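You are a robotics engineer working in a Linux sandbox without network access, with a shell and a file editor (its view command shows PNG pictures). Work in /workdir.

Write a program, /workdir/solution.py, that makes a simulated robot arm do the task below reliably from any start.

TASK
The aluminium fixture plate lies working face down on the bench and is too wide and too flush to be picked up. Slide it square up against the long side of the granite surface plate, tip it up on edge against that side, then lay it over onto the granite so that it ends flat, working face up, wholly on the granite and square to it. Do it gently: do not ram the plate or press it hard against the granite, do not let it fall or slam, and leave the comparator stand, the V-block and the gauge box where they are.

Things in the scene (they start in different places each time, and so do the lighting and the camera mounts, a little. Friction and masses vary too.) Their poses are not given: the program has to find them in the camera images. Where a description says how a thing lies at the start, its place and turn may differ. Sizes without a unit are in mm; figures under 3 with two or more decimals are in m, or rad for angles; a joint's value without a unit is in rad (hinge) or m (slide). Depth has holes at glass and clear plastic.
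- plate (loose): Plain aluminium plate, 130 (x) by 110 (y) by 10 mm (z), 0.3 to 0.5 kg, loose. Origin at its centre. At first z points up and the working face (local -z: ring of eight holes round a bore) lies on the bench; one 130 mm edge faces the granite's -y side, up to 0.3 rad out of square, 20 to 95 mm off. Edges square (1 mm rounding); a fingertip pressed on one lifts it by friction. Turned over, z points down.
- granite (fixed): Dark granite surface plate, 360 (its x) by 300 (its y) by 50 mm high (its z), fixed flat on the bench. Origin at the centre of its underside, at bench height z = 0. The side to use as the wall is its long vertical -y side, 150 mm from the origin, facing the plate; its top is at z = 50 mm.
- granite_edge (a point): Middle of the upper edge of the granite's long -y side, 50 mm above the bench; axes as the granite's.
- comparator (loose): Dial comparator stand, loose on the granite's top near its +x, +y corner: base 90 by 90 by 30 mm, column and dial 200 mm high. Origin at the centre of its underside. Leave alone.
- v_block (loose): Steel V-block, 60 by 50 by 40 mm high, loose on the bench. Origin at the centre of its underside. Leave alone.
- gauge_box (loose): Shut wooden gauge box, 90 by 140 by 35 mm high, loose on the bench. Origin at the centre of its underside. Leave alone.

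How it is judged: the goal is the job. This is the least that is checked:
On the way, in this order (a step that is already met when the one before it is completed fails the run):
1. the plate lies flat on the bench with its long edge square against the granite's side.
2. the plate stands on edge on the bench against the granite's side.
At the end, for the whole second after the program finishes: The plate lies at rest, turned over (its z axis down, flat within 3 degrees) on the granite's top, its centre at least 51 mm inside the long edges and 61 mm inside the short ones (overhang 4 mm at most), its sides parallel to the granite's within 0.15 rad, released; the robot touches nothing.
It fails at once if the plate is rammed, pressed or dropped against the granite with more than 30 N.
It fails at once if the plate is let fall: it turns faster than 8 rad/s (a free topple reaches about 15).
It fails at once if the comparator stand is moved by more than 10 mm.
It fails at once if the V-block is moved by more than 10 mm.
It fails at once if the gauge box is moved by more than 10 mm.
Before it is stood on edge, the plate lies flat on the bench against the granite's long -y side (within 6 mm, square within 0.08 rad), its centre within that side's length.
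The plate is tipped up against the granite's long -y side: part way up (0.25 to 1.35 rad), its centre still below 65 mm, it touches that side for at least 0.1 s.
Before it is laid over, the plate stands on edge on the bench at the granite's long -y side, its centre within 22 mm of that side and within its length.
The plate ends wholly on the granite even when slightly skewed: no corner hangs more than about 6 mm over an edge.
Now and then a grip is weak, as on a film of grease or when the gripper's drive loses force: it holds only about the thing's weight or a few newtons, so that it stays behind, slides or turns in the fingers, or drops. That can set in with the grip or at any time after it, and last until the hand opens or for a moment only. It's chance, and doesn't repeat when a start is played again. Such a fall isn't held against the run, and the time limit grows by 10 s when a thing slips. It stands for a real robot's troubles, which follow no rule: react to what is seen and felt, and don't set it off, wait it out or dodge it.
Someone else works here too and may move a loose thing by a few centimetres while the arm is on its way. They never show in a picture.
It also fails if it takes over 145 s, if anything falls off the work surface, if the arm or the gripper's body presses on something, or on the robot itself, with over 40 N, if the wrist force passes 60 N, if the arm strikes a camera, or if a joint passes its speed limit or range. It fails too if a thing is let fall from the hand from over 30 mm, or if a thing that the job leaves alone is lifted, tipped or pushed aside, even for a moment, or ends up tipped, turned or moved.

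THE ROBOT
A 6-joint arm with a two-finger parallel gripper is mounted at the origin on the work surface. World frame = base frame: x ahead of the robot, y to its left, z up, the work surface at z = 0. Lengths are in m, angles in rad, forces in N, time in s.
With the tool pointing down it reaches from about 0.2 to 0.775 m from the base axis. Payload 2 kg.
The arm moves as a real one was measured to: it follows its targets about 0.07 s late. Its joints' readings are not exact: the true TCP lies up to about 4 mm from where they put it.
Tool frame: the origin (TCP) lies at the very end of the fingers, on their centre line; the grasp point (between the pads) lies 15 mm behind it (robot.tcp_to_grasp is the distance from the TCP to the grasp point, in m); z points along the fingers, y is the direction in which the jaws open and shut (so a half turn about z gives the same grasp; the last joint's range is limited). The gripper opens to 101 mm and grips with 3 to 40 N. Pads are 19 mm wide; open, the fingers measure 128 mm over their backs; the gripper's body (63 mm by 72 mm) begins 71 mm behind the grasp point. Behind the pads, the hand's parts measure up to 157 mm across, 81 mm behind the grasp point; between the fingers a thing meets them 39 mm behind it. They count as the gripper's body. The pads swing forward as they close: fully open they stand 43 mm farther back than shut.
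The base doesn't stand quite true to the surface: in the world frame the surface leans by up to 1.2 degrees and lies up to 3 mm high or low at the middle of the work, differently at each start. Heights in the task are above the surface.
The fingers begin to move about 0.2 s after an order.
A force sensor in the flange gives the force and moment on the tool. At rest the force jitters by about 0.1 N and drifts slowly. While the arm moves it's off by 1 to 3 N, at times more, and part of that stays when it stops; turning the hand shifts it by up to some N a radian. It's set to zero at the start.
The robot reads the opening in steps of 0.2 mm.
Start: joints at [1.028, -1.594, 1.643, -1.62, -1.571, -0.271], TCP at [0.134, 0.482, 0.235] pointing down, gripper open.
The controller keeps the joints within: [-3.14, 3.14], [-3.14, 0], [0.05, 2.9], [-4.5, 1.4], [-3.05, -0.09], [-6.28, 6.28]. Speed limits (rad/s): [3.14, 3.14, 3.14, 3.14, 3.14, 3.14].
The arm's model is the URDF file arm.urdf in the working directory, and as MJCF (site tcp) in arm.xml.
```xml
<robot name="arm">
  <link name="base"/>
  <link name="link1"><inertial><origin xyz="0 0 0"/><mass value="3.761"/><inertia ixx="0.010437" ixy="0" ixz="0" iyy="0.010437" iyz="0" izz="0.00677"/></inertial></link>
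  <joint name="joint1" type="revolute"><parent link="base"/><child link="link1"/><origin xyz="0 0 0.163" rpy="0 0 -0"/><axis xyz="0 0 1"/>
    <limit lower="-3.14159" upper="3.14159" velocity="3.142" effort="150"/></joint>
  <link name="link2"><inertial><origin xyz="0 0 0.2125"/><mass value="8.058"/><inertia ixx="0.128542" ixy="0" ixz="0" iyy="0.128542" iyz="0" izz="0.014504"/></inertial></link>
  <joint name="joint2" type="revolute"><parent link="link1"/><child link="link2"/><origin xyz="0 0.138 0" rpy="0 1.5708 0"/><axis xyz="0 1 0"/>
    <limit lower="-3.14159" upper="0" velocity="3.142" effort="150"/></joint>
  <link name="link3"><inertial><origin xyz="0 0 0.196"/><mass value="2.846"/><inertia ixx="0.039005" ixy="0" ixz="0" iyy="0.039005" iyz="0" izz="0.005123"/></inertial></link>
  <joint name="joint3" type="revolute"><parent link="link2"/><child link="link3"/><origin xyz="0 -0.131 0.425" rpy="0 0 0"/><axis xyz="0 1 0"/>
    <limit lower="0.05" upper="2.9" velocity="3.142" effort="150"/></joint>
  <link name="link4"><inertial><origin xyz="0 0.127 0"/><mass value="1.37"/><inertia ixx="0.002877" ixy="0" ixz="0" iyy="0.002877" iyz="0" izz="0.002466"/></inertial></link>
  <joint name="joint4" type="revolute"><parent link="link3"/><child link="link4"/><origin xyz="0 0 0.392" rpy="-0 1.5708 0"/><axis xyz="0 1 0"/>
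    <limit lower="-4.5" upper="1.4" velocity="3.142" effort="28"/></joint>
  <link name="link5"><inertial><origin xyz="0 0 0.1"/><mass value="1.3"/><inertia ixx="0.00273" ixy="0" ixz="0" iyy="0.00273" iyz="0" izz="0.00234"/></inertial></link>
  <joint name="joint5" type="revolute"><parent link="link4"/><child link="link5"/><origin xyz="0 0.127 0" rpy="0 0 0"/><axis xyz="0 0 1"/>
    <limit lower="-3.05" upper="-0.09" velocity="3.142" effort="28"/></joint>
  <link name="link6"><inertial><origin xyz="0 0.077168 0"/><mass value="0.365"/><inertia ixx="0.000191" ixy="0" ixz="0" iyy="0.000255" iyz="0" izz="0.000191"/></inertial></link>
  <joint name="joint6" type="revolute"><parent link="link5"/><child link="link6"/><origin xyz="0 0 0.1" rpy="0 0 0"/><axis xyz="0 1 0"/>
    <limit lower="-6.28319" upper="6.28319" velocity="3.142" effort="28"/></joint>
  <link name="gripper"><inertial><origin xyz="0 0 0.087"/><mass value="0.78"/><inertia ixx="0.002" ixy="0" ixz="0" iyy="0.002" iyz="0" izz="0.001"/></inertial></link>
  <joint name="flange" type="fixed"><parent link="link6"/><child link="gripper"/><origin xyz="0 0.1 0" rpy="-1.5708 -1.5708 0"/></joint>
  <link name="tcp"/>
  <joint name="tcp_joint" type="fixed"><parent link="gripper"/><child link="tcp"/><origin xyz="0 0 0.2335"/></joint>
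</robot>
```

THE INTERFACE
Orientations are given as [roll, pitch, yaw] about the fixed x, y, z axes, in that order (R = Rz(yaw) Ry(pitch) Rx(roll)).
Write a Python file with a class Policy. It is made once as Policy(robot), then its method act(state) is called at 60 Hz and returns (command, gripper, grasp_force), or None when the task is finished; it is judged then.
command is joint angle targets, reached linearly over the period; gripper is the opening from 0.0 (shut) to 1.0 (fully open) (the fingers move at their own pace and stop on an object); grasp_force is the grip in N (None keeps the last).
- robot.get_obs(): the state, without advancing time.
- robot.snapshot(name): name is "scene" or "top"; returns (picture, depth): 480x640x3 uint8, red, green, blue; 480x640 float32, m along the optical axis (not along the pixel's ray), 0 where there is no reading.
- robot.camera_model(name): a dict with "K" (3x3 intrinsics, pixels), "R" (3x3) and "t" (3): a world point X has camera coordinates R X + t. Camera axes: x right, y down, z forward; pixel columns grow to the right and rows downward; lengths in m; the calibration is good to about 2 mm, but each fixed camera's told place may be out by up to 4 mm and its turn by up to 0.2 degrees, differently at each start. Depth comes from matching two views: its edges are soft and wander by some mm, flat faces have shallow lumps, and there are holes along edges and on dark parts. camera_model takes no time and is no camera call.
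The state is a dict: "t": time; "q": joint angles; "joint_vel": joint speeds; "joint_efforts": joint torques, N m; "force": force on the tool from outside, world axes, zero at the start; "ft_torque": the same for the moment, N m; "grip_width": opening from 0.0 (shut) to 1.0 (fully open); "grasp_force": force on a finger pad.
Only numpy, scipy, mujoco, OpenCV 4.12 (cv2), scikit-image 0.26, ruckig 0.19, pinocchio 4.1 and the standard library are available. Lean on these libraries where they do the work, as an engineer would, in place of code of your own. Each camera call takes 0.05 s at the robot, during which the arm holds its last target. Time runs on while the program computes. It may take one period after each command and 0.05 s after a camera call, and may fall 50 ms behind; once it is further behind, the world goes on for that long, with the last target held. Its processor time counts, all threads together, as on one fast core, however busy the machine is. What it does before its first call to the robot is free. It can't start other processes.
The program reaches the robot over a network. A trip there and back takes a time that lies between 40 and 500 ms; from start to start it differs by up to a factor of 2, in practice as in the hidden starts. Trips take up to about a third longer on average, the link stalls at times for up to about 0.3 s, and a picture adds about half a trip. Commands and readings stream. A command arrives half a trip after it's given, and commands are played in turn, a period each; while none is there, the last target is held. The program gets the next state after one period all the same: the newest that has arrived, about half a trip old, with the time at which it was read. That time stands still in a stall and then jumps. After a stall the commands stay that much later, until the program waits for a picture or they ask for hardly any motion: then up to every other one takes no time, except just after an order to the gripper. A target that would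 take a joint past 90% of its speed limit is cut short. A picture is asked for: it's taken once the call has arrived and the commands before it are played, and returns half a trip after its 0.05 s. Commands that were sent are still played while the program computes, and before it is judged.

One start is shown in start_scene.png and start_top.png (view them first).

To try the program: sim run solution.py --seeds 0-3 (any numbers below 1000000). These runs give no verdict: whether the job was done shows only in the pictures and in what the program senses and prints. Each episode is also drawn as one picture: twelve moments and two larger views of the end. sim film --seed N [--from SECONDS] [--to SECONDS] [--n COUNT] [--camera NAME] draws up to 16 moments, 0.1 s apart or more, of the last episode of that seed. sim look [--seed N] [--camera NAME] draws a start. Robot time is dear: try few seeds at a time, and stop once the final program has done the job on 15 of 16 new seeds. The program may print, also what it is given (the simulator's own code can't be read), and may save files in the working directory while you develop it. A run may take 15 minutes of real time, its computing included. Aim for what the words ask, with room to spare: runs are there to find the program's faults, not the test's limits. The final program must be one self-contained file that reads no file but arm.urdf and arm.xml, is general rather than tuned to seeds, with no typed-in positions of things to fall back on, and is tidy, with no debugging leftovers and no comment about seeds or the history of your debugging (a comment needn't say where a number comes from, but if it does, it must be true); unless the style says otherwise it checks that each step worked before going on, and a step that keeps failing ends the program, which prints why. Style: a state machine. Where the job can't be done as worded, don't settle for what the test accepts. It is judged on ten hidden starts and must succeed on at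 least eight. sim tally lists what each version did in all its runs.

View /workdir/start_scene.png

View /workdir/start_top.png

```bash
cd /workdir; ls -la; cat arm.xml; sim --help; sim run --help; nproc
```

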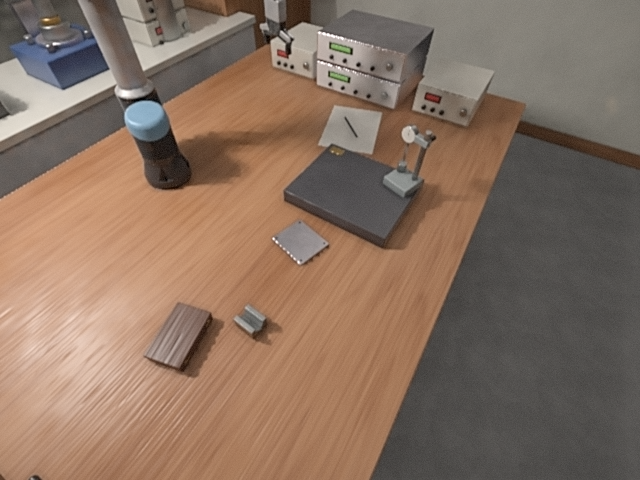

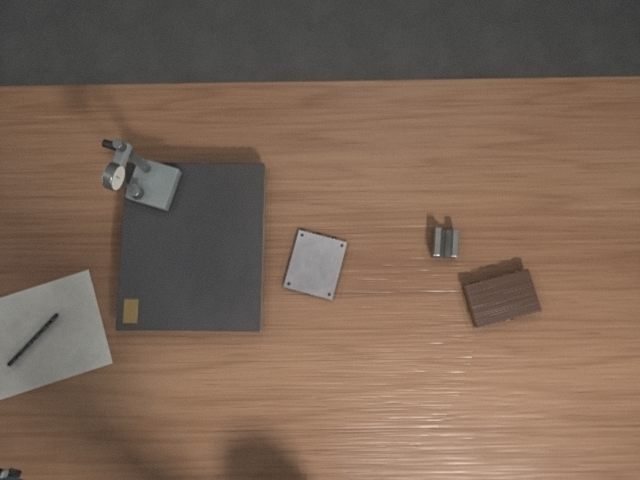

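```text
total 800
drwxr-xr-x  3 agent agent   4096 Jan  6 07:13 .
drwxr-xr-x 23 root  root    4096 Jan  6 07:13 ..
-rw-r--r--  1 agent agent   2854 Jan  1  1970 arm.urdf
-rw-r--r--  1 agent agent   1909 Jan  1  1970 arm.xml
drwxr-xr-x  2 agent agent   4096 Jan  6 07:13 pics
-rw-r--r--  1 agent agent 431966 Jan  1  1970 start_scene.png
-rw-r--r--  1 agent agent 360614 Jan  1  1970 start_top.png
<mujoco model="arm">
  <compiler angle="radian" eulerseq="XYZ"/>
  <worldbody>
    <body name="link1" pos="0 0 0.163" euler="0 0 -0">
      <joint name="joint1" axis="0 0 1" range="-3.14159 3.14159" armature="2.91"/>
      <inertial pos="0 0 0" mass="3.761" fullinertia="0.010437 0.010437 0.00677 0 0 0"/>
      <body name="link2" pos="0 0.138 0" euler="0 1.5708 0">
        <joint name="joint2" axis="0 1 0" range="-3.14159 0" armature="2.91"/>
        <inertial pos="0 0 0.2125" mass="8.058" fullinertia="0.128542 0.128542 0.014504 0 0 0"/>
        <body name="link3" pos="0 -0.131 0.425" euler="0 0 0">
          <joint name="joint3" axis="0 1 0" range="0.05 2.9" armature="2.58"/>
          <inertial pos="0 0 0.196" mass="2.846" fullinertia="0.039005 0.039005 0.005123 0 0 0"/>
          <body name="link4" pos="0 0 0.392" euler="-0 1.5708 0">
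            <joint name="joint4" axis="0 1 0" range="-4.5 1.4" armature="0.302"/>
            <inertial pos="0 0.127 0" mass="1.37" fullinertia="0.002877 0.002877 0.002466 0 0 0"/>
            <body name="link5" pos="0 0.127 0" euler="0 0 0">
              <joint name="joint5" axis="0 0 1" range="-3.05 -0.09" armature="0.297"/>
              <inertial pos="0 0 0.1" mass="1.3" fullinertia="0.00273 0.00273 0.00234 0 0 0"/>
              <body name="link6" pos="0 0 0.1" euler="0 0 0">
                <joint name="joint6" axis="0 1 0" range="-6.28319 6.28319" armature="0.292"/>
                <inertial pos="0 0.077168 0" mass="0.365" fullinertia="0.000191 0.000255 0.000191 0 0 0"/>
                <body name="gripper" pos="0 0.1 0" euler="-1.5708 -1.5708 0">
                  <inertial pos="0 0 0.087" mass="0.78" diaginertia="0.002 0.002 0.001"/>
                  <site name="tcp" pos="0 0 0.2335"/>
                </body>
              </body>
            </body>
          </body>
        </body>
      </body>
    </body>
  </worldbody>
</mujoco>usage: sim [-h] {run,look,film,tally} ...

positional arguments:
  {run,look,film,tally}

options:
  -h, --help            show this help message and exit
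usage: sim run [-h] [--seeds SEEDS] [--film] program

positional arguments:
  program

options:
  -h, --help     show this help message and exit
  --seeds SEEDS
  --film
4
```

```bash
cd /workdir; mkdir -p data; cat > grab.py <<'E'
import numpy as np, pickle, time, os
class Policy:
    def __init__(s, robot):
        s.r=robot
        print([a for a in dir(robot) if not a.startswith('_')], robot.tcp_to_grasp)
        d={}
        for n in ('top','scene'):
            o=robot.get_obs()
            d[n]=[robot.snapshot(n) for _ in range(2)]
            d[n+'_m']=robot.camera_model(n)
            print(o['t'],robot.get_obs()['t'])
        print(robot.get_obs())
        print(d['top_m'],d['scene_m'])
        k=len(os.listdir('data'))
        pickle.dump(d,open(f'data/g{k}.pkl','wb'))
    def act(s,st): return None
E
sim run grab.py --seeds 0-5; ls data pics; sim look --help; sim film --help
```

```text
seed 0: ran (3.29 s)
  peaks (forces smoothed over 0.04 s; joint_speed as a share of its limit): {'wrist_N': 0.02, 'joint_speed': 0.0}
  printed:
    ['IKError', 'camera_model', 'get_obs', 'snapshot', 'tcp_to_grasp'] 0.015
    0.0 0.875
    0.875 1.85
    {'t': 1.85, 'q': array([ 1.027728, -1.593924,  1.643412, -1.620276, -1.570848, -0.271332]), 'joint_vel': array([-0.00030277, -0.00077339,  0.0002086 , -0.00084061,  0.0009491 ,
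            0.00097783]), 'joint_efforts': array([-7.53571102e-04, -2.20699267e+01, -2.24801335e+01, -2.38434884e+00,
           -1.23187323e-02, -2.14789645e-03]), 'force': array([ 0.32411267,  0.30222188, -0.11082125]), 'ft_torque': array([-0.00628018, -0.00426659, -0.00511264]), 'grasp_force': 0.0, 'grip_width': 0.999404761904762}
    {'K': array([[555.03151743,   0.        , 320.27743175],
           [  0.        , 555.03151743, 230.2014011 ],
           [  0.        ,   0.        ,   1.        ]]), 'R': array([[-0.00590168, -0.99994155, -0.00905871],
           [-0.98926987,  0.00716066, -0.1459241 ],
           [ 0.14598044,  0.00810031, -0.98925431]]), 't': array([-0.02360155,  0.61216727,  1.11466765])} {'K': array([[336.49048816,   0.        , 318.5152143 ],
           [  0.        , 336.49048816, 239.7914118 ],
           [  0.        ,   0.        ,   1.        ]]), 'R': array([[ 0.85297814,  0.52191666,  0.0055947 ],
           [ 0.41164551, -0.66609253, -0.62198771],
           [-0.32089916,  0.53284495, -0.78300701]]), 't': array([-0.50334825, -0.22075109,  1.19283002])}
seed 1: ran (3.58 s)
  peaks (forces smoothed over 0.04 s; joint_speed as a share of its limit): {'wrist_N': 0.02, 'joint_speed': 0.0}
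  printed:
    ['IKError', 'camera_model', 'get_obs', 'snapshot', 'tcp_to_grasp'] 0.015
    0.0 0.9667
    0.9667 2.1167
    {'t': 2.1167, 'q': array([ 1.027704, -1.593912,  1.6434  , -1.620288, -1.570752, -0.271308]), 'joint_vel': array([-0.00153993, -0.00074276,  0.00034203,  0.00021315, -0.00085641,
           -0.00030883]), 'joint_efforts': array([-4.61032913e-01, -2.12832612e+01, -2.25327654e+01, -2.40791618e+00,
           -2.18032274e-02, -3.55179630e-03]), 'force': array([-0.07666133, -0.01463345,  0.03575566]), 'ft_torque': array([-0.00405842,  0.00387645, -0.00319545]), 'grasp_force': 0.0, 'grip_width': 0.999404761904762}
    {'K': array([[555.03151743,   0.        , 320.27743175],
           [  0.        , 555.03151743, 230.2014011 ],
           [  0.        ,   0.        ,   1.        ]]), 'R': array([[-0.02005524, -0.9997983 , -0.00107178],
           [-0.99015601,  0.02001033, -0.13853033],
           [ 0.13852384, -0.00171703, -0.99035761]]), 't': array([-0.00232033,  0.6114885 ,  1.14078749])} {'K': array([[336.49048816,   0.        , 318.5152143 ],
           [  0.        , 336.49048816, 239.7914118 ],
           [  0.        ,   0.        ,   1.        ]]), 'R': array([[ 0.86149203,  0.50768768, -0.0092038 ],
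           [ 0.37787614, -0.65311256, -0.65624203],
           [-0.33917711,  0.56186938, -0.75449432]]), 't': array([-0.51304932, -0.19453645,  1.18457103])}
seed 2: ran (3.44 s)
  peaks (forces smoothed over 0.04 s; joint_speed as a share of its limit): {'wrist_N': 0.03, 'joint_speed': 0.0}
  printed:
    ['IKError', 'camera_model', 'get_obs', 'snapshot', 'tcp_to_grasp'] 0.015
    0.0 0.9
    0.9 1.975
    {'t': 1.975, 'q': array([ 1.027716, -1.593876,  1.643412, -1.620348, -1.570812, -0.271272]), 'joint_vel': array([-4.49295647e-04, -4.98493134e-05,  2.31125779e-04, -3.80913416e-04,
            1.50194060e-04, -6.53351786e-04]), 'joint_efforts': array([ 1.09727661e-01, -2.22517477e+01, -2.24674057e+01, -2.37013714e+00,
           -1.42657522e-02, -1.34173288e-03]), 'force': array([-0.04939268, -0.13993462, -0.02243111]), 'ft_torque': array([-0.00663785, -0.00091617, -0.01056377]), 'grasp_force': 0.0, 'grip_width': 0.999404761904762}
    {'K': array([[555.03151743,   0.        , 320.27743175],
           [  0.        , 555.03151743, 230.2014011 ],
           [  0.        ,   0.        ,   1.        ]]), 'R': array([[ 0.01472571, -0.99979611,  0.01381667],
           [-0.98810644, -0.01666606, -0.15286562],
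           [ 0.15306472, -0.01140128, -0.98815039]]), 't': array([-0.03600882,  0.61290596,  1.13316618])} {'K': array([[336.49048816,   0.        , 318.5152143 ],
           [  0.        , 336.49048816, 239.7914118 ],
           [  0.        ,   0.        ,   1.        ]]), 'R': array([[ 0.85021154,  0.52641247, -0.00550056],
           [ 0.41063651, -0.66968698, -0.61878672],
           [-0.3294207 ,  0.52384088, -0.78553977]]), 't': array([-0.50543349, -0.2391619 ,  1.18981901])}
seed 3: ran (3.38 s)
  peaks (forces smoothed over 0.04 s; joint_speed as a share of its limit): {'wrist_N': 0.03, 'joint_speed': 0.0}
  printed:
    ['IKError', 'camera_model', 'get_obs', 'snapshot', 'tcp_to_grasp'] 0.015
    0.0 0.925
    0.925 1.9333
    {'t': 1.9333, 'q': array([ 1.027668, -1.593936,  1.643388, -1.620288, -1.5708  , -0.271296]), 'joint_vel': array([ 0.00017471,  0.00138447,  0.00031123,  0.00111984,  0.00030264,
           -0.00131663]), 'joint_efforts': array([ 5.31767176e-01, -2.23155858e+01, -2.24615226e+01, -2.37168257e+00,
            2.54539074e-02, -2.68892615e-03]), 'force': array([ 0.10372386, -0.06565853, -0.04675621]), 'ft_torque': array([ 0.00174276,  0.00189344, -0.00439492]), 'grasp_force': 0.0, 'grip_width': 0.999404761904762}
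    {'K': array([[555.03151743,   0.        , 320.27743175],
           [  0.        , 555.03151743, 230.2014011 ],
           [  0.        ,   0.        ,   1.        ]]), 'R': array([[ 0.02340962, -0.99963153, -0.01374039],
           [-0.98987429, -0.02125199, -0.14034684],
           [ 0.14000311,  0.01688672, -0.99000705]]), 't': array([-0.01325822,  0.59132046,  1.1392351 ])} {'K': array([[336.49048816,   0.        , 318.5152143 ],
           [  0.        , 336.49048816, 239.7914118 ],
           [  0.        ,   0.        ,   1.        ]]), 'R': array([[ 0.84897894,  0.52817726,  0.01623405],
           [ 0.42516143, -0.66450508, -0.61454923],
           [-0.31380332,  0.52864145, -0.78871141]]), 't': array([-0.50333057, -0.24823821,  1.18755951])}
seed 4: ran (3.91 s)
  peaks (forces smoothed over 0.04 s; joint_speed as a share of its limit): {'wrist_N': 0.03, 'joint_speed': 0.0}
  printed:
    ['IKError', 'camera_model', 'get_obs', 'snapshot', 'tcp_to_grasp'] 0.015
    0.0 1.0917
    1.0917 2.3917
    {'t': 2.3917, 'q': array([ 1.027716, -1.593876,  1.643412, -1.620264, -1.570824, -0.271344]), 'joint_vel': array([ 2.91763700e-04,  3.17480268e-04, -7.04107155e-05, -2.61172133e-04,
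            7.36127664e-04, -3.14714065e-04]), 'joint_efforts': array([-3.39873123e-01, -2.13013698e+01, -2.25389015e+01, -2.40406754e+00,
           -1.76661433e-02, -1.45222703e-04]), 'force': array([0.13379075, 0.07214243, 0.00415723]), 'ft_torque': array([ 0.00273529, -0.00525934, -0.00117317]), 'grasp_force': 0.0, 'grip_width': 0.999404761904762}
    {'K': array([[555.03151743,   0.        , 320.27743175],
           [  0.        , 555.03151743, 230.2014011 ],
           [  0.        ,   0.        ,   1.        ]]), 'R': array([[ 0.01307279, -0.99986279, -0.01017339],
           [-0.98928378, -0.01145348, -0.14555555],
           [ 0.14541906,  0.01196719, -0.98929777]]), 't': array([-0.0157941 ,  0.61501689,  1.14402311])} {'K': array([[336.49048816,   0.        , 318.5152143 ],
           [  0.        , 336.49048816, 239.7914118 ],
           [  0.        ,   0.        ,   1.        ]]), 'R': array([[ 0.83832173,  0.54481671, -0.0197844 ],
           [ 0.40839617, -0.65162095, -0.63922039],
           [-0.36114988,  0.52779247, -0.76876906]]), 't': array([-0.49351816, -0.19581172,  1.20340442])}
seed 5: ran (4.09 s)
  peaks (forces smoothed over 0.04 s; joint_speed as a share of its limit): {'wrist_N': 0.02, 'joint_speed': 0.0}
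  printed:
    ['IKError', 'camera_model', 'get_obs', 'snapshot', 'tcp_to_grasp'] 0.015
    0.0 1.2333
    1.2333 2.6
    {'t': 2.6, 'q': array([ 1.027704, -1.5939  ,  1.643376, -1.6203  , -1.570824, -0.271308]), 'joint_vel': array([-0.00096469, -0.00078416,  0.00032107, -0.00065549, -0.00065269,
           -0.00042507]), 'joint_efforts': array([ 1.99874268e-02, -2.22910982e+01, -2.24646077e+01, -2.37117044e+00,
           -1.55241331e-02, -1.59317028e-03]), 'force': array([ 0.14382528, -0.22077803, -0.14511932]), 'ft_torque': array([-0.00650236,  0.00454693,  0.00218239]), 'grasp_force': 0.0, 'grip_width': 0.999404761904762}
    {'K': array([[555.03151743,   0.        , 320.27743175],
           [  0.        , 555.03151743, 230.2014011 ],
           [  0.        ,   0.        ,   1.        ]]), 'R': array([[-1.47596232e-02, -9.99891028e-01, -2.92914003e-04],
           [-9.89883002e-01,  1.46532351e-02, -1.41127336e-01],
           [ 1.41116249e-01, -1.79303570e-03, -9.89991409e-01]]), 't': array([-0.01530363,  0.60226698,  1.12879927])} {'K': array([[336.49048816,   0.        , 318.5152143 ],
           [  0.        , 336.49048816, 239.7914118 ],
           [  0.        ,   0.        ,   1.        ]]), 'R': array([[ 0.85923253,  0.51115856,  0.02088996],
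           [ 0.4046333 , -0.65404874, -0.6391339 ],
           [-0.31303571,  0.55761741, -0.76881172]]), 't': array([-0.52181147, -0.22128648,  1.18349854])}
6 run
data:
g0.pkl
g1.pkl
g2.pkl
g3.pkl
g4.pkl
g5.pkl

pics:
usage: sim look [-h] [--seed SEED] [--camera CAMERA]

options:
  -h, --help       show this help message and exit
  --seed SEED
  --camera CAMERA
usage: sim film [-h] [--seed SEED] [--from START] [--to STOP] [--n N]
                [--camera CAMERA]

options:
  -h, --help       show this help message and exit
  --seed SEED
  --from START
  --to STOP
  --n N
  --camera CAMERA
```

```bash
cd /workdir; cat > view.py <<'E'
import numpy as np,pickle,cv2
def cloud(dep,m):
    v,u=np.indices(dep.shape);K=m['K']
    P=np.stack([(u-K[0,2])/K[0,0]*dep,(v-K[1,2])/K[1,1]*dep,dep],-1)
    return (P-m['t'])@m['R']
rows=[]
for k in range(6):
    d=pickle.load(open(f'data/g{k}.pkl','rb'))
    im,dep=d['top'][0];X=cloud(dep,d['top_m'])
    h=cv2.applyColorMap(np.clip((X[...,2]+.015)/.08*255,0,255).astype('u1'),cv2.COLORMAP_TURBO);h[dep==0]=0
    rows.append(np.hstack([im[...,::-1],h]))
cv2.imwrite('a.png',np.vstack(rows[:3]));cv2.imwrite('b.png',np.vstack(rows[3:]))
E
python view.py
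```

View /workdir/a.png

View /workdir/b.png

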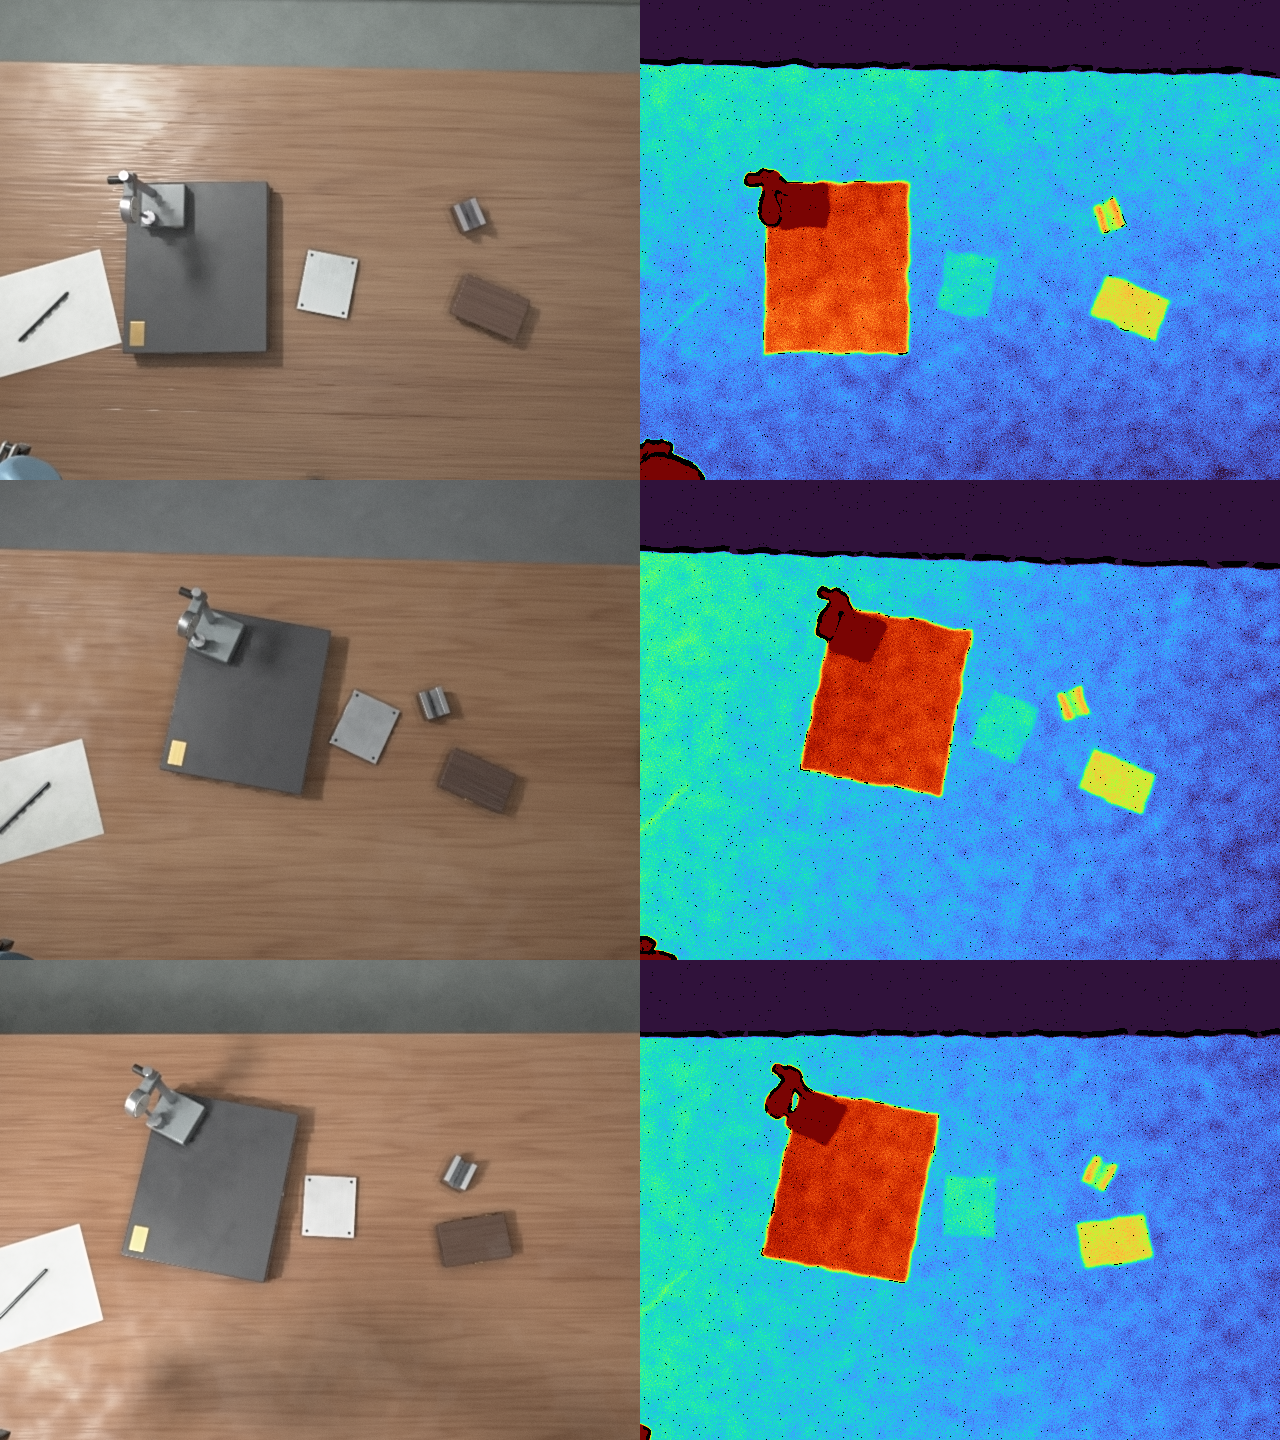

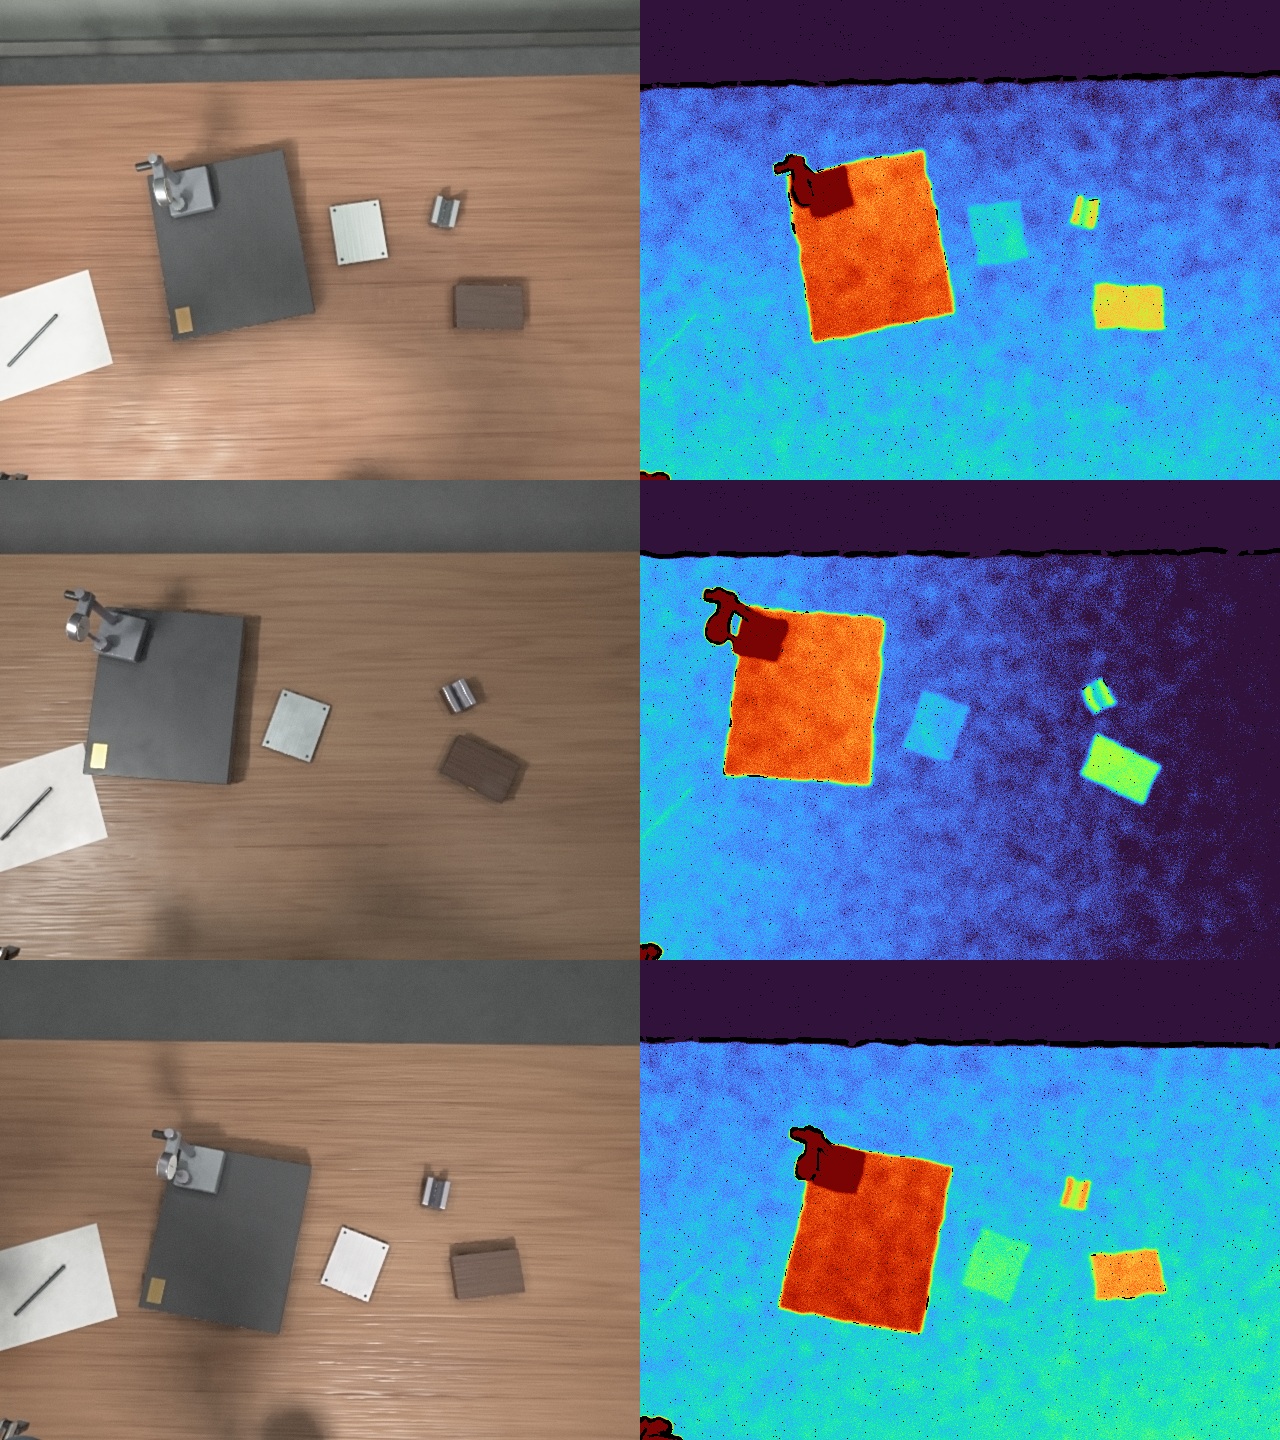

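```bash
cd /workdir; cat > kin.py <<'E'
import numpy as np, mujoco
from scipy.spatial.transform import Rotation as Rot
class Arm:
    def __init__(s):
        s.m=mujoco.MjModel.from_xml_path('arm.xml'); s.d=mujoco.MjData(s.m); s.J=np.zeros((6,6))
    def fk(s,q):
        s.d.qpos[:]=q; mujoco.mj_kinematics(s.m,s.d)
        return s.d.site_xpos[0].copy(), s.d.site_xmat[0].reshape(3,3).copy()
    def ik(s,p,R,q):
        q=np.array(q,float)
        for _ in range(100):
            p0,R0=s.fk(q); e=np.r_[p-p0,Rot.from_matrix(R@R0.T).as_rotvec()]
            if abs(e).max()<1e-6: break
            mujoco.mj_comPos(s.m,s.d); mujoco.mj_jacSite(s.m,s.d,s.J[:3],s.J[3:],0)
            dq=np.linalg.solve(s.J.T@s.J+1e-6*np.eye(6),s.J.T@e); q+=dq*min(1,.3/abs(dq).max())
        return q
E
cat kin.py > look.py; cat >> look.py <<'E'
import pickle
class Policy:
    def __init__(s,r):
        s.r=r;s.a=Arm();s.q=r.get_obs()['q'].copy();s.g=1.;s.gen=s.run()
    def mv(s,q,T):
        q0=s.q.copy();n=int(T*60)
        for i in range(1,n+1):
            u=i/n;s.q=q0+(q-q0)*u*u*(3-2*u);yield
    def run(s):
        print(s.a.fk(s.q))
        R=np.array([[0,0,1],[0,1,0],[-1,0,0.]])
        q=s.a.ik(np.array([.54,-.03,.88]),R,[-.5,-1.9,1.2,-2.5,-1.,0]);print(q)
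        yield from s.mv(q,3)
        out=[]
        for dq,g in((0,1),(0,.5),(0,.2),(0,0),(np.pi/2,0),(np.pi/4,.5)):
            s.g=g
            yield from s.mv(q+[0,0,0,0,0,dq],1.8)
            for _ in range(20):yield
            out.append((s.r.snapshot('top'),s.r.get_obs()))
        pickle.dump((out,s.r.camera_model('top')),open('data/hand.pkl','wb'))
    def act(s,st):
        try: next(s.gen)
        except StopIteration: return None
        return s.q,s.g,20
E
python - <<'E'
from kin import *
a=Arm();R=np.array([[0,0,1],[0,1,0],[-1,0,0.]])
q=a.ik(np.array([.54,-.03,.88]),R,[-.5,-1.9,1.2,-2.5,-1.,0]);print(q,a.fk(q),a.d.xpos)
E
```

```text
[-0.84159333 -1.96123305  1.35303467 -2.53340089 -0.72920661 -3.14158984] (array([ 0.53999979, -0.03000004,  0.87999981]), array([[-4.91166039e-07, -5.93998532e-08,  1.00000000e+00],
       [-3.07638813e-07,  1.00000000e+00,  5.93997021e-08],
       [-1.00000000e+00, -3.07638784e-07, -4.91166058e-07]])) [[ 0.          0.          0.        ]
 [ 0.          0.          0.163     ]
 [ 0.10290738  0.09194602  0.163     ]
 [-0.10255032  0.12528203  0.55601634]
 [ 0.11179512 -0.11461663  0.77999997]
 [ 0.20649974 -0.02999964  0.77999997]
 [ 0.20649979 -0.02999969  0.87999997]
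 [ 0.30649979 -0.03000005  0.87999992]]
```

```bash
cd /workdir; sed -i 's/\[-.5,-1.9,1.2,-2.5,-1.,0\]/[-.84,-1.96,1.35,-2.5,-.73,-3.14]/' look.py; sim run look.py --seeds 0; python - <<'E'
import pickle,cv2,numpy as np
out,m=pickle.load(open('data/hand.pkl','rb'))
ims=[o[0][0][...,::-1] for o in out]
cv2.imwrite('a.png',np.vstack([np.hstack(ims[i:i+2]) for i in(0,2,4)]))
print([o[1]['grip_width'] for o in out],[o[1]['force'] for o in out])
E
```

View /workdir/a.png

```text
seed 0: ran (20.24 s)
  peaks (forces smoothed over 0.04 s; joint_speed as a share of its limit): {'wrist_N': 1.48, 'joint_speed': 0.45}
  printed:
    (array([0.13421953, 0.48161865, 0.23496972]), array([[ 2.68424035e-01,  9.63300855e-01, -2.00220017e-05],
           [ 9.63300854e-01, -2.68424036e-01, -4.71218623e-05],
           [-5.07669167e-05, -6.63857089e-06, -9.99999999e-01]]))
    [-0.84159213 -1.96123237  1.35303431 -2.53340194 -0.72920787 -3.14158898]
seed 0 drawn, picture: /workdir/pics/film_7_0.png
1 run
[0.999404761904762, 0.499702380952381, 0.19988095238095238, 0.0, -0.0, 0.499702380952381] [array([-1.17726208, -5.80395006, -5.66997483]), array([-1.1554213 , -5.63252128, -5.97512294]), array([-1.046493  , -5.7085526 , -5.73930852]), array([-0.90789624, -5.8880716 , -5.84168949]), array([ 0.29147337,  0.56591406, -0.57504401]), array([-0.59897946, -2.69763351, -4.88977946])]
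```

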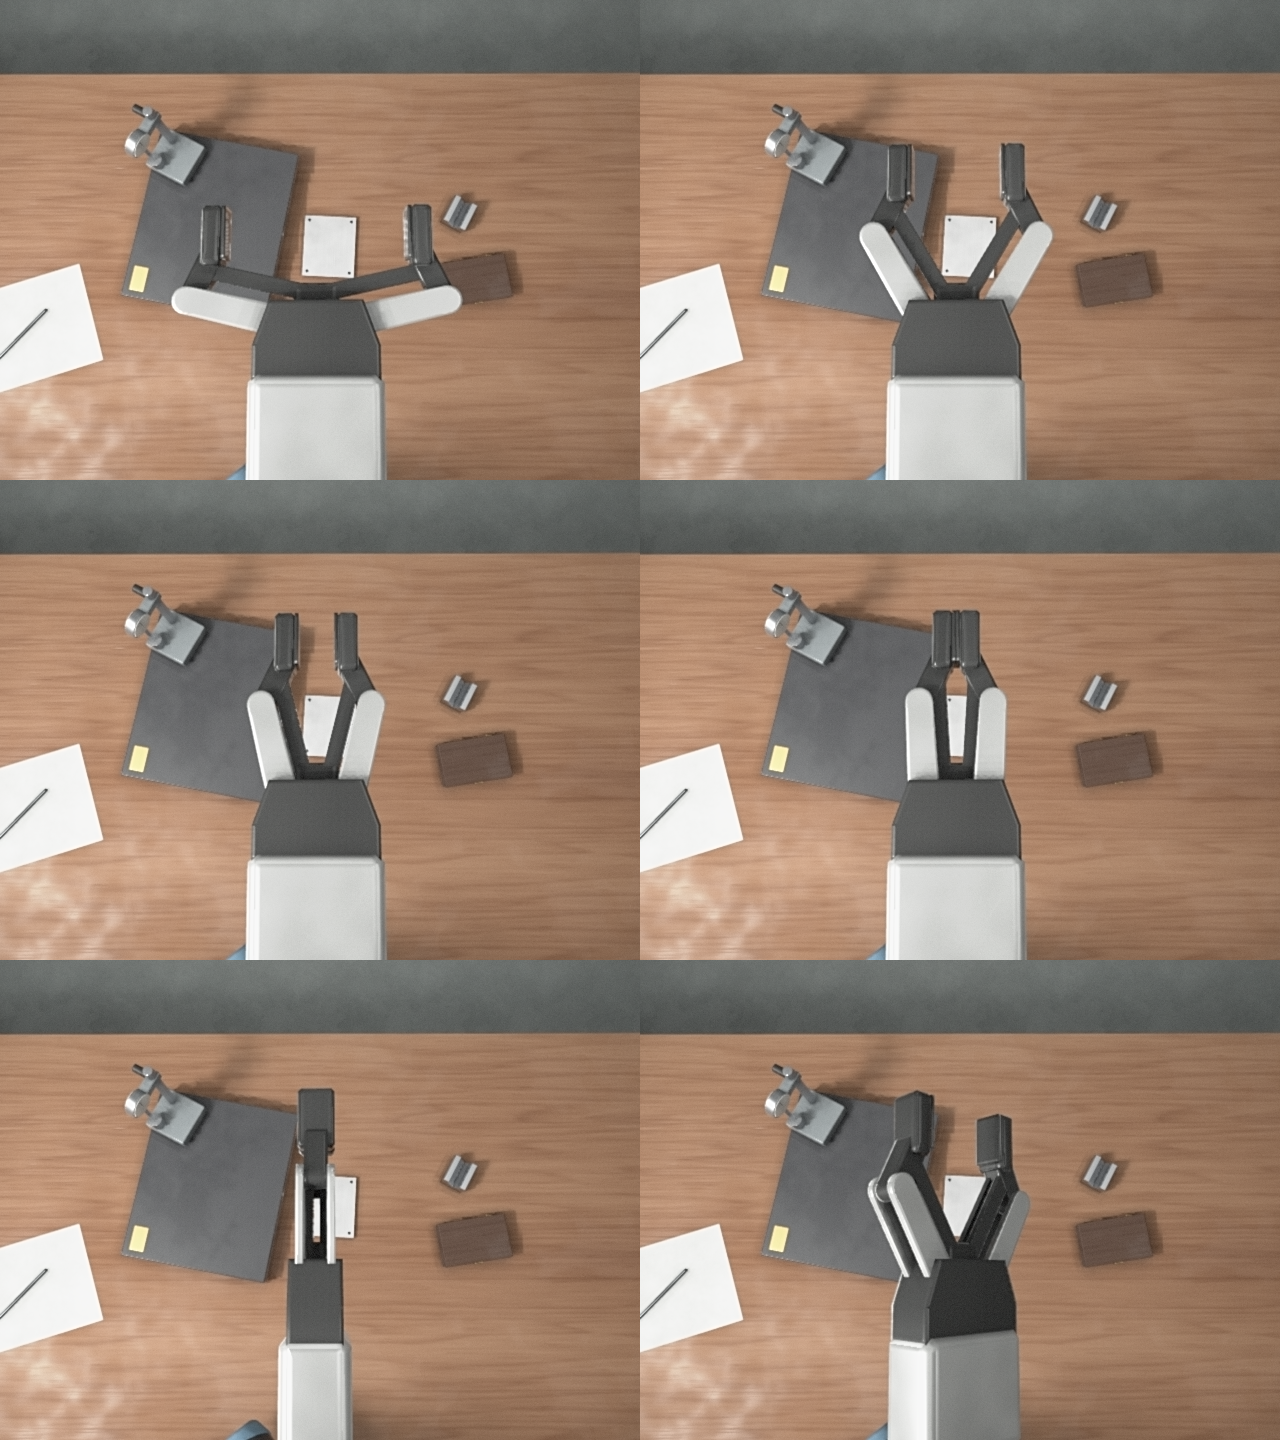

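```bash
cd /workdir; cat > per.py <<'E'
import numpy as np, cv2
from scipy import ndimage, optimize
from scipy.spatial.transform import Rotation as Rot
def cloud(depth, cam):
    v,u=np.indices(depth.shape);K=cam['K']
    P=np.stack([(u-K[0,2])/K[0,0]*depth,(v-K[1,2])/K[1,1]*depth,depth],-1)
    X=(P-cam['t'])@cam['R']; X[depth<=0]=np.nan
    return X
def fit_plane(X):
    P=X[::4,::4].reshape(-1,3);P=P[np.isfinite(P[:,2])]
    P=P[(abs(P[:,2])<.03)&(np.hypot(P[:,0],P[:,1])<.85)]
    A=np.c_[P[:,:2],np.ones(len(P))];keep=np.ones(len(P),bool)
    for tol in(.012,.006,.004,.004):
        c=np.linalg.lstsq(A[keep],P[keep,2],rcond=None)[0];keep=abs(A@c-P[:,2])<tol
    return c
def fit_rect(xy,lab,size,guess):
    half=np.array(size)/2
    def cost(p):
        c,s=np.cos(p[2]/100),np.sin(p[2]/100);d=xy-p[:2]/1000
        e=np.minimum(half[0]-abs(d[:,0]*c+d[:,1]*s),half[1]-abs(d[:,1]*c-d[:,0]*s))
        return -(lab*np.tanh(e/.004)).sum()
    p0=np.array(guess)*[1000,1000,100]
    r=optimize.minimize(cost,p0,method='Nelder-Mead',options=dict(xatol=.05,fatol=.05,initial_simplex=np.vstack([p0,p0+3*np.eye(3)])))
    return r.x/[1000,1000,100]
def blob_rect(xy,yaw0):
    (cx,cy),(w,h),a=cv2.minAreaRect(xy.astype('f4'));a=np.radians(a)
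    if w<h: w,h,a=h,w,a+np.pi/2
    return np.array([cx,cy,(a+np.pi/2)%np.pi-np.pi/2]),(w,h)
def survey(im,dep,cam):
    X=cloud(dep,cam);c=fit_plane(X)
    n=np.array([-c[0],-c[1],1]);n/=np.linalg.norm(n)
    Rb=Rot.align_vectors([n],[[0,0,1]])[0].as_matrix();ob=np.array([0,0,c[2]])
    B=(X-ob)@Rb;h=B[...,2]
    m=ndimage.binary_opening(abs(h-.05)<.01,iterations=2);l,k=ndimage.label(m);g=l==1+np.argmax(np.bincount(l.ravel())[1:])
    gs,sz=blob_rect(B[g][:,:2],0)
    gf=ndimage.binary_fill_holes(g)
    band=ndimage.binary_dilation(gf,iterations=10)&~ndimage.binary_erosion(gf,iterations=10)&(h<.06)&~ndimage.binary_dilation(h>.065,iterations=6)
    gp=fit_rect(B[band][:,:2],np.clip((h[band]-.025)/.015,-1,1),(.36,.3),gs)
    hs=cv2.medianBlur(np.nan_to_num(h).astype('f4'),5)
    m=ndimage.binary_opening((hs>.005)&(hs<.016),iterations=4);l,k=ndimage.label(m);p=l==1+np.argmax(np.bincount(l.ravel())[1:])
    ps,psz=blob_rect(B[p][:,:2],0)
    band=ndimage.binary_dilation(p,iterations=10)&(h<.02)&~ndimage.binary_dilation(hs>.02,iterations=3)
    pp=fit_rect(B[band][:,:2],np.clip((h[band]-.005)/.004,-1,1),(.13,.11),ps)
    return dict(Rb=Rb,ob=ob,g=gp,gsz=sz,p=pp,psz=psz,gh=np.median(h[g]),ph=np.median(h[p]),c=c)
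E
cat > t.py <<'E'
from per import *
import pickle,time
np.set_printoptions(precision=4,suppress=True)
tiles=[]
for k in range(6):
    d=pickle.load(open(f'data/g{k}.pkl','rb'));print(k,d['top_m']['t'])
    for cn,i in(('top',0),('top',1),('scene',0)):
        im,dep=d[cn][i];cam=d[cn+'_m'];t=time.time();r=survey(im,dep,cam)
        print(cn,r['c'],r['g'],np.array(r['gsz']),r['p'],np.array(r['psz']),round(r['gh'],4),round(r['ph'],4),round(time.time()-t,2))
        if (cn,i)==('top',0):
            big=cv2.resize(im[...,::-1],None,fx=3,fy=3,interpolation=cv2.INTER_CUBIC)
            for p,sz,z in((r['g'],(.36,.3),.05),(r['p'],(.13,.11),.01)):
                C=np.array([[1,1,0],[1,-1,0],[-1,-1,0],[-1,1,0]])*[sz[0]/2,sz[1]/2,0]@Rot.from_euler('z',p[2]).as_matrix().T+[p[0],p[1],z]
                c=(C@r['Rb'].T+r['ob'])@cam['R'].T+cam['t'];uv=c@cam['K'].T;uv=uv[:,:2]/uv[:,2:]
                cv2.polylines(big,[np.round((uv*3+1)*16).astype('i4')],True,(0,255,0),1,cv2.LINE_AA,4)
            tiles.append(big[330:1100,400:1250])
cv2.imwrite('a.png',np.vstack([np.hstack(tiles[:2]),np.hstack(tiles[2:4])]))
E
python t.py
```

View /workdir/a.png

```text
0 [-0.0133  0.5913  1.1392]
top [ 0.0192  0.0034 -0.0082] [0.5105 0.2604 0.0298] [0.3601 0.3002] [ 0.4797 -0.0167 -0.1553] [0.1412 0.1039] 0.0497 nan 0.08
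top [ 0.0195  0.0034 -0.0083] [0.5108 0.2606 0.0325] [0.3594 0.3021] [ 0.4798 -0.0153 -0.1703] [0.1389 0.1024] 0.0497 nan 0.06
scene [ 0.0204  0.0049 -0.0177] [0.5077 0.2652 0.0265] [0.3643 0.3138] [ 0.4775 -0.0099 -0.143 ] [0.1379 0.1161] 0.0501 nan 0.05
1 [-0.036   0.6129  1.1332]
top [0.0055 0.0138 0.0006] [ 0.6373  0.1313 -0.1681] [0.3635 0.2988] [ 0.5882 -0.1208  0.9409] [0.0044 0.    ] 0.0499 nan 0.07
top [0.0058 0.014  0.0006] [ 0.6378  0.1318 -0.1684] [0.3614 0.2977] [ 0.5852 -0.1237 -0.4179] [0.138  0.0968] 0.0495 nan 0.06
scene [ 0.0037  0.0181 -0.0014] [ 0.6301  0.133  -0.1707] [0.3644 0.3092] [ 0.5787 -0.1201 -0.4303] [0.1331 0.1093] 0.0497 nan 0.06
2 [-0.0236  0.6122  1.1147]
top [0.0005 0.0124 0.0034] [ 0.6278  0.2008 -0.1923] [0.3628 0.3038] [nan nan  0.] [0. 0.] 0.0494 nan 0.1
top [0.0001 0.0124 0.0036] [ 0.6277  0.201  -0.1944] [0.3638 0.3041] [ 0.5837 -0.0478 -0.0564] [0.1333 0.1049] 0.0496 nan 0.06
scene [-0.0046  0.014   0.0122] [ 0.6205  0.1984 -0.1965] [0.3653 0.3089] [ 0.5766 -0.0464 -0.0654] [0.1341 0.1184] 0.0496 nan 0.05
3 [-0.0023  0.6115  1.1408]
top [-0.0172  0.0028  0.0095] [0.5872 0.1802 0.1858] [0.3617 0.3021] [nan nan  0.] [0. 0.] 0.0494 nan 0.1
top [-0.0173  0.0029  0.0096] [0.5868 0.18   0.1856] [0.3637 0.3013] [ 0.61   -0.0988  0.1403] [0.1384 0.1039] 0.0495 nan 0.06
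scene [-0.0162  0.0016  0.012 ] [0.5901 0.171  0.1743] [0.359  0.3081] [ 0.615  -0.1047  0.1078] [0.1297 0.1151] 0.0495 nan 0.05
4 [-0.0153  0.6023  1.1288]
top [-0.0008  0.018  -0.0059] [ 0.6428  0.3055 -0.0891] [0.3617 0.3045] [nan nan  0.] [0. 0.] 0.0497 nan 0.1
top [-0.0008  0.0177 -0.006 ] [ 0.6426  0.3054 -0.0913] [0.3642 0.3077] [nan nan  0.] [0. 0.] 0.0498 nan 0.1
scene [-0.0026  0.0164 -0.0002] [ 0.6384  0.3033 -0.091 ] [0.362  0.3158] [ 0.5739  0.0301 -0.3375] [0.1263 0.1125] 0.0496 nan 0.05
5 [-0.0158  0.615   1.144 ]
top [-0.0131 -0.0038  0.0126] [ 0.5156  0.1902 -0.1635] [0.3604 0.3003] [ 0.4594 -0.0845 -0.3607] [0.1355 0.1073] 0.0494 nan 0.07
top [-0.0131 -0.0041  0.0127] [ 0.5153  0.191  -0.1645] [0.3602 0.3008] [nan nan  0.] [0. 0.] 0.0495 nan 0.1
scene [-0.0136 -0.0021  0.0149] [ 0.514   0.1911 -0.1689] [0.3681 0.3086] [ 0.4603 -0.0812 -0.3541] [0.1338 0.1084] 0.0501 nan 0.05
/workdir/t.py:15: RuntimeWarning: invalid value encountered in cast
  cv2.polylines(big,[np.round((uv*3+1)*16).astype('i4')],True,(0,255,0),1,cv2.LINE_AA,4)
```

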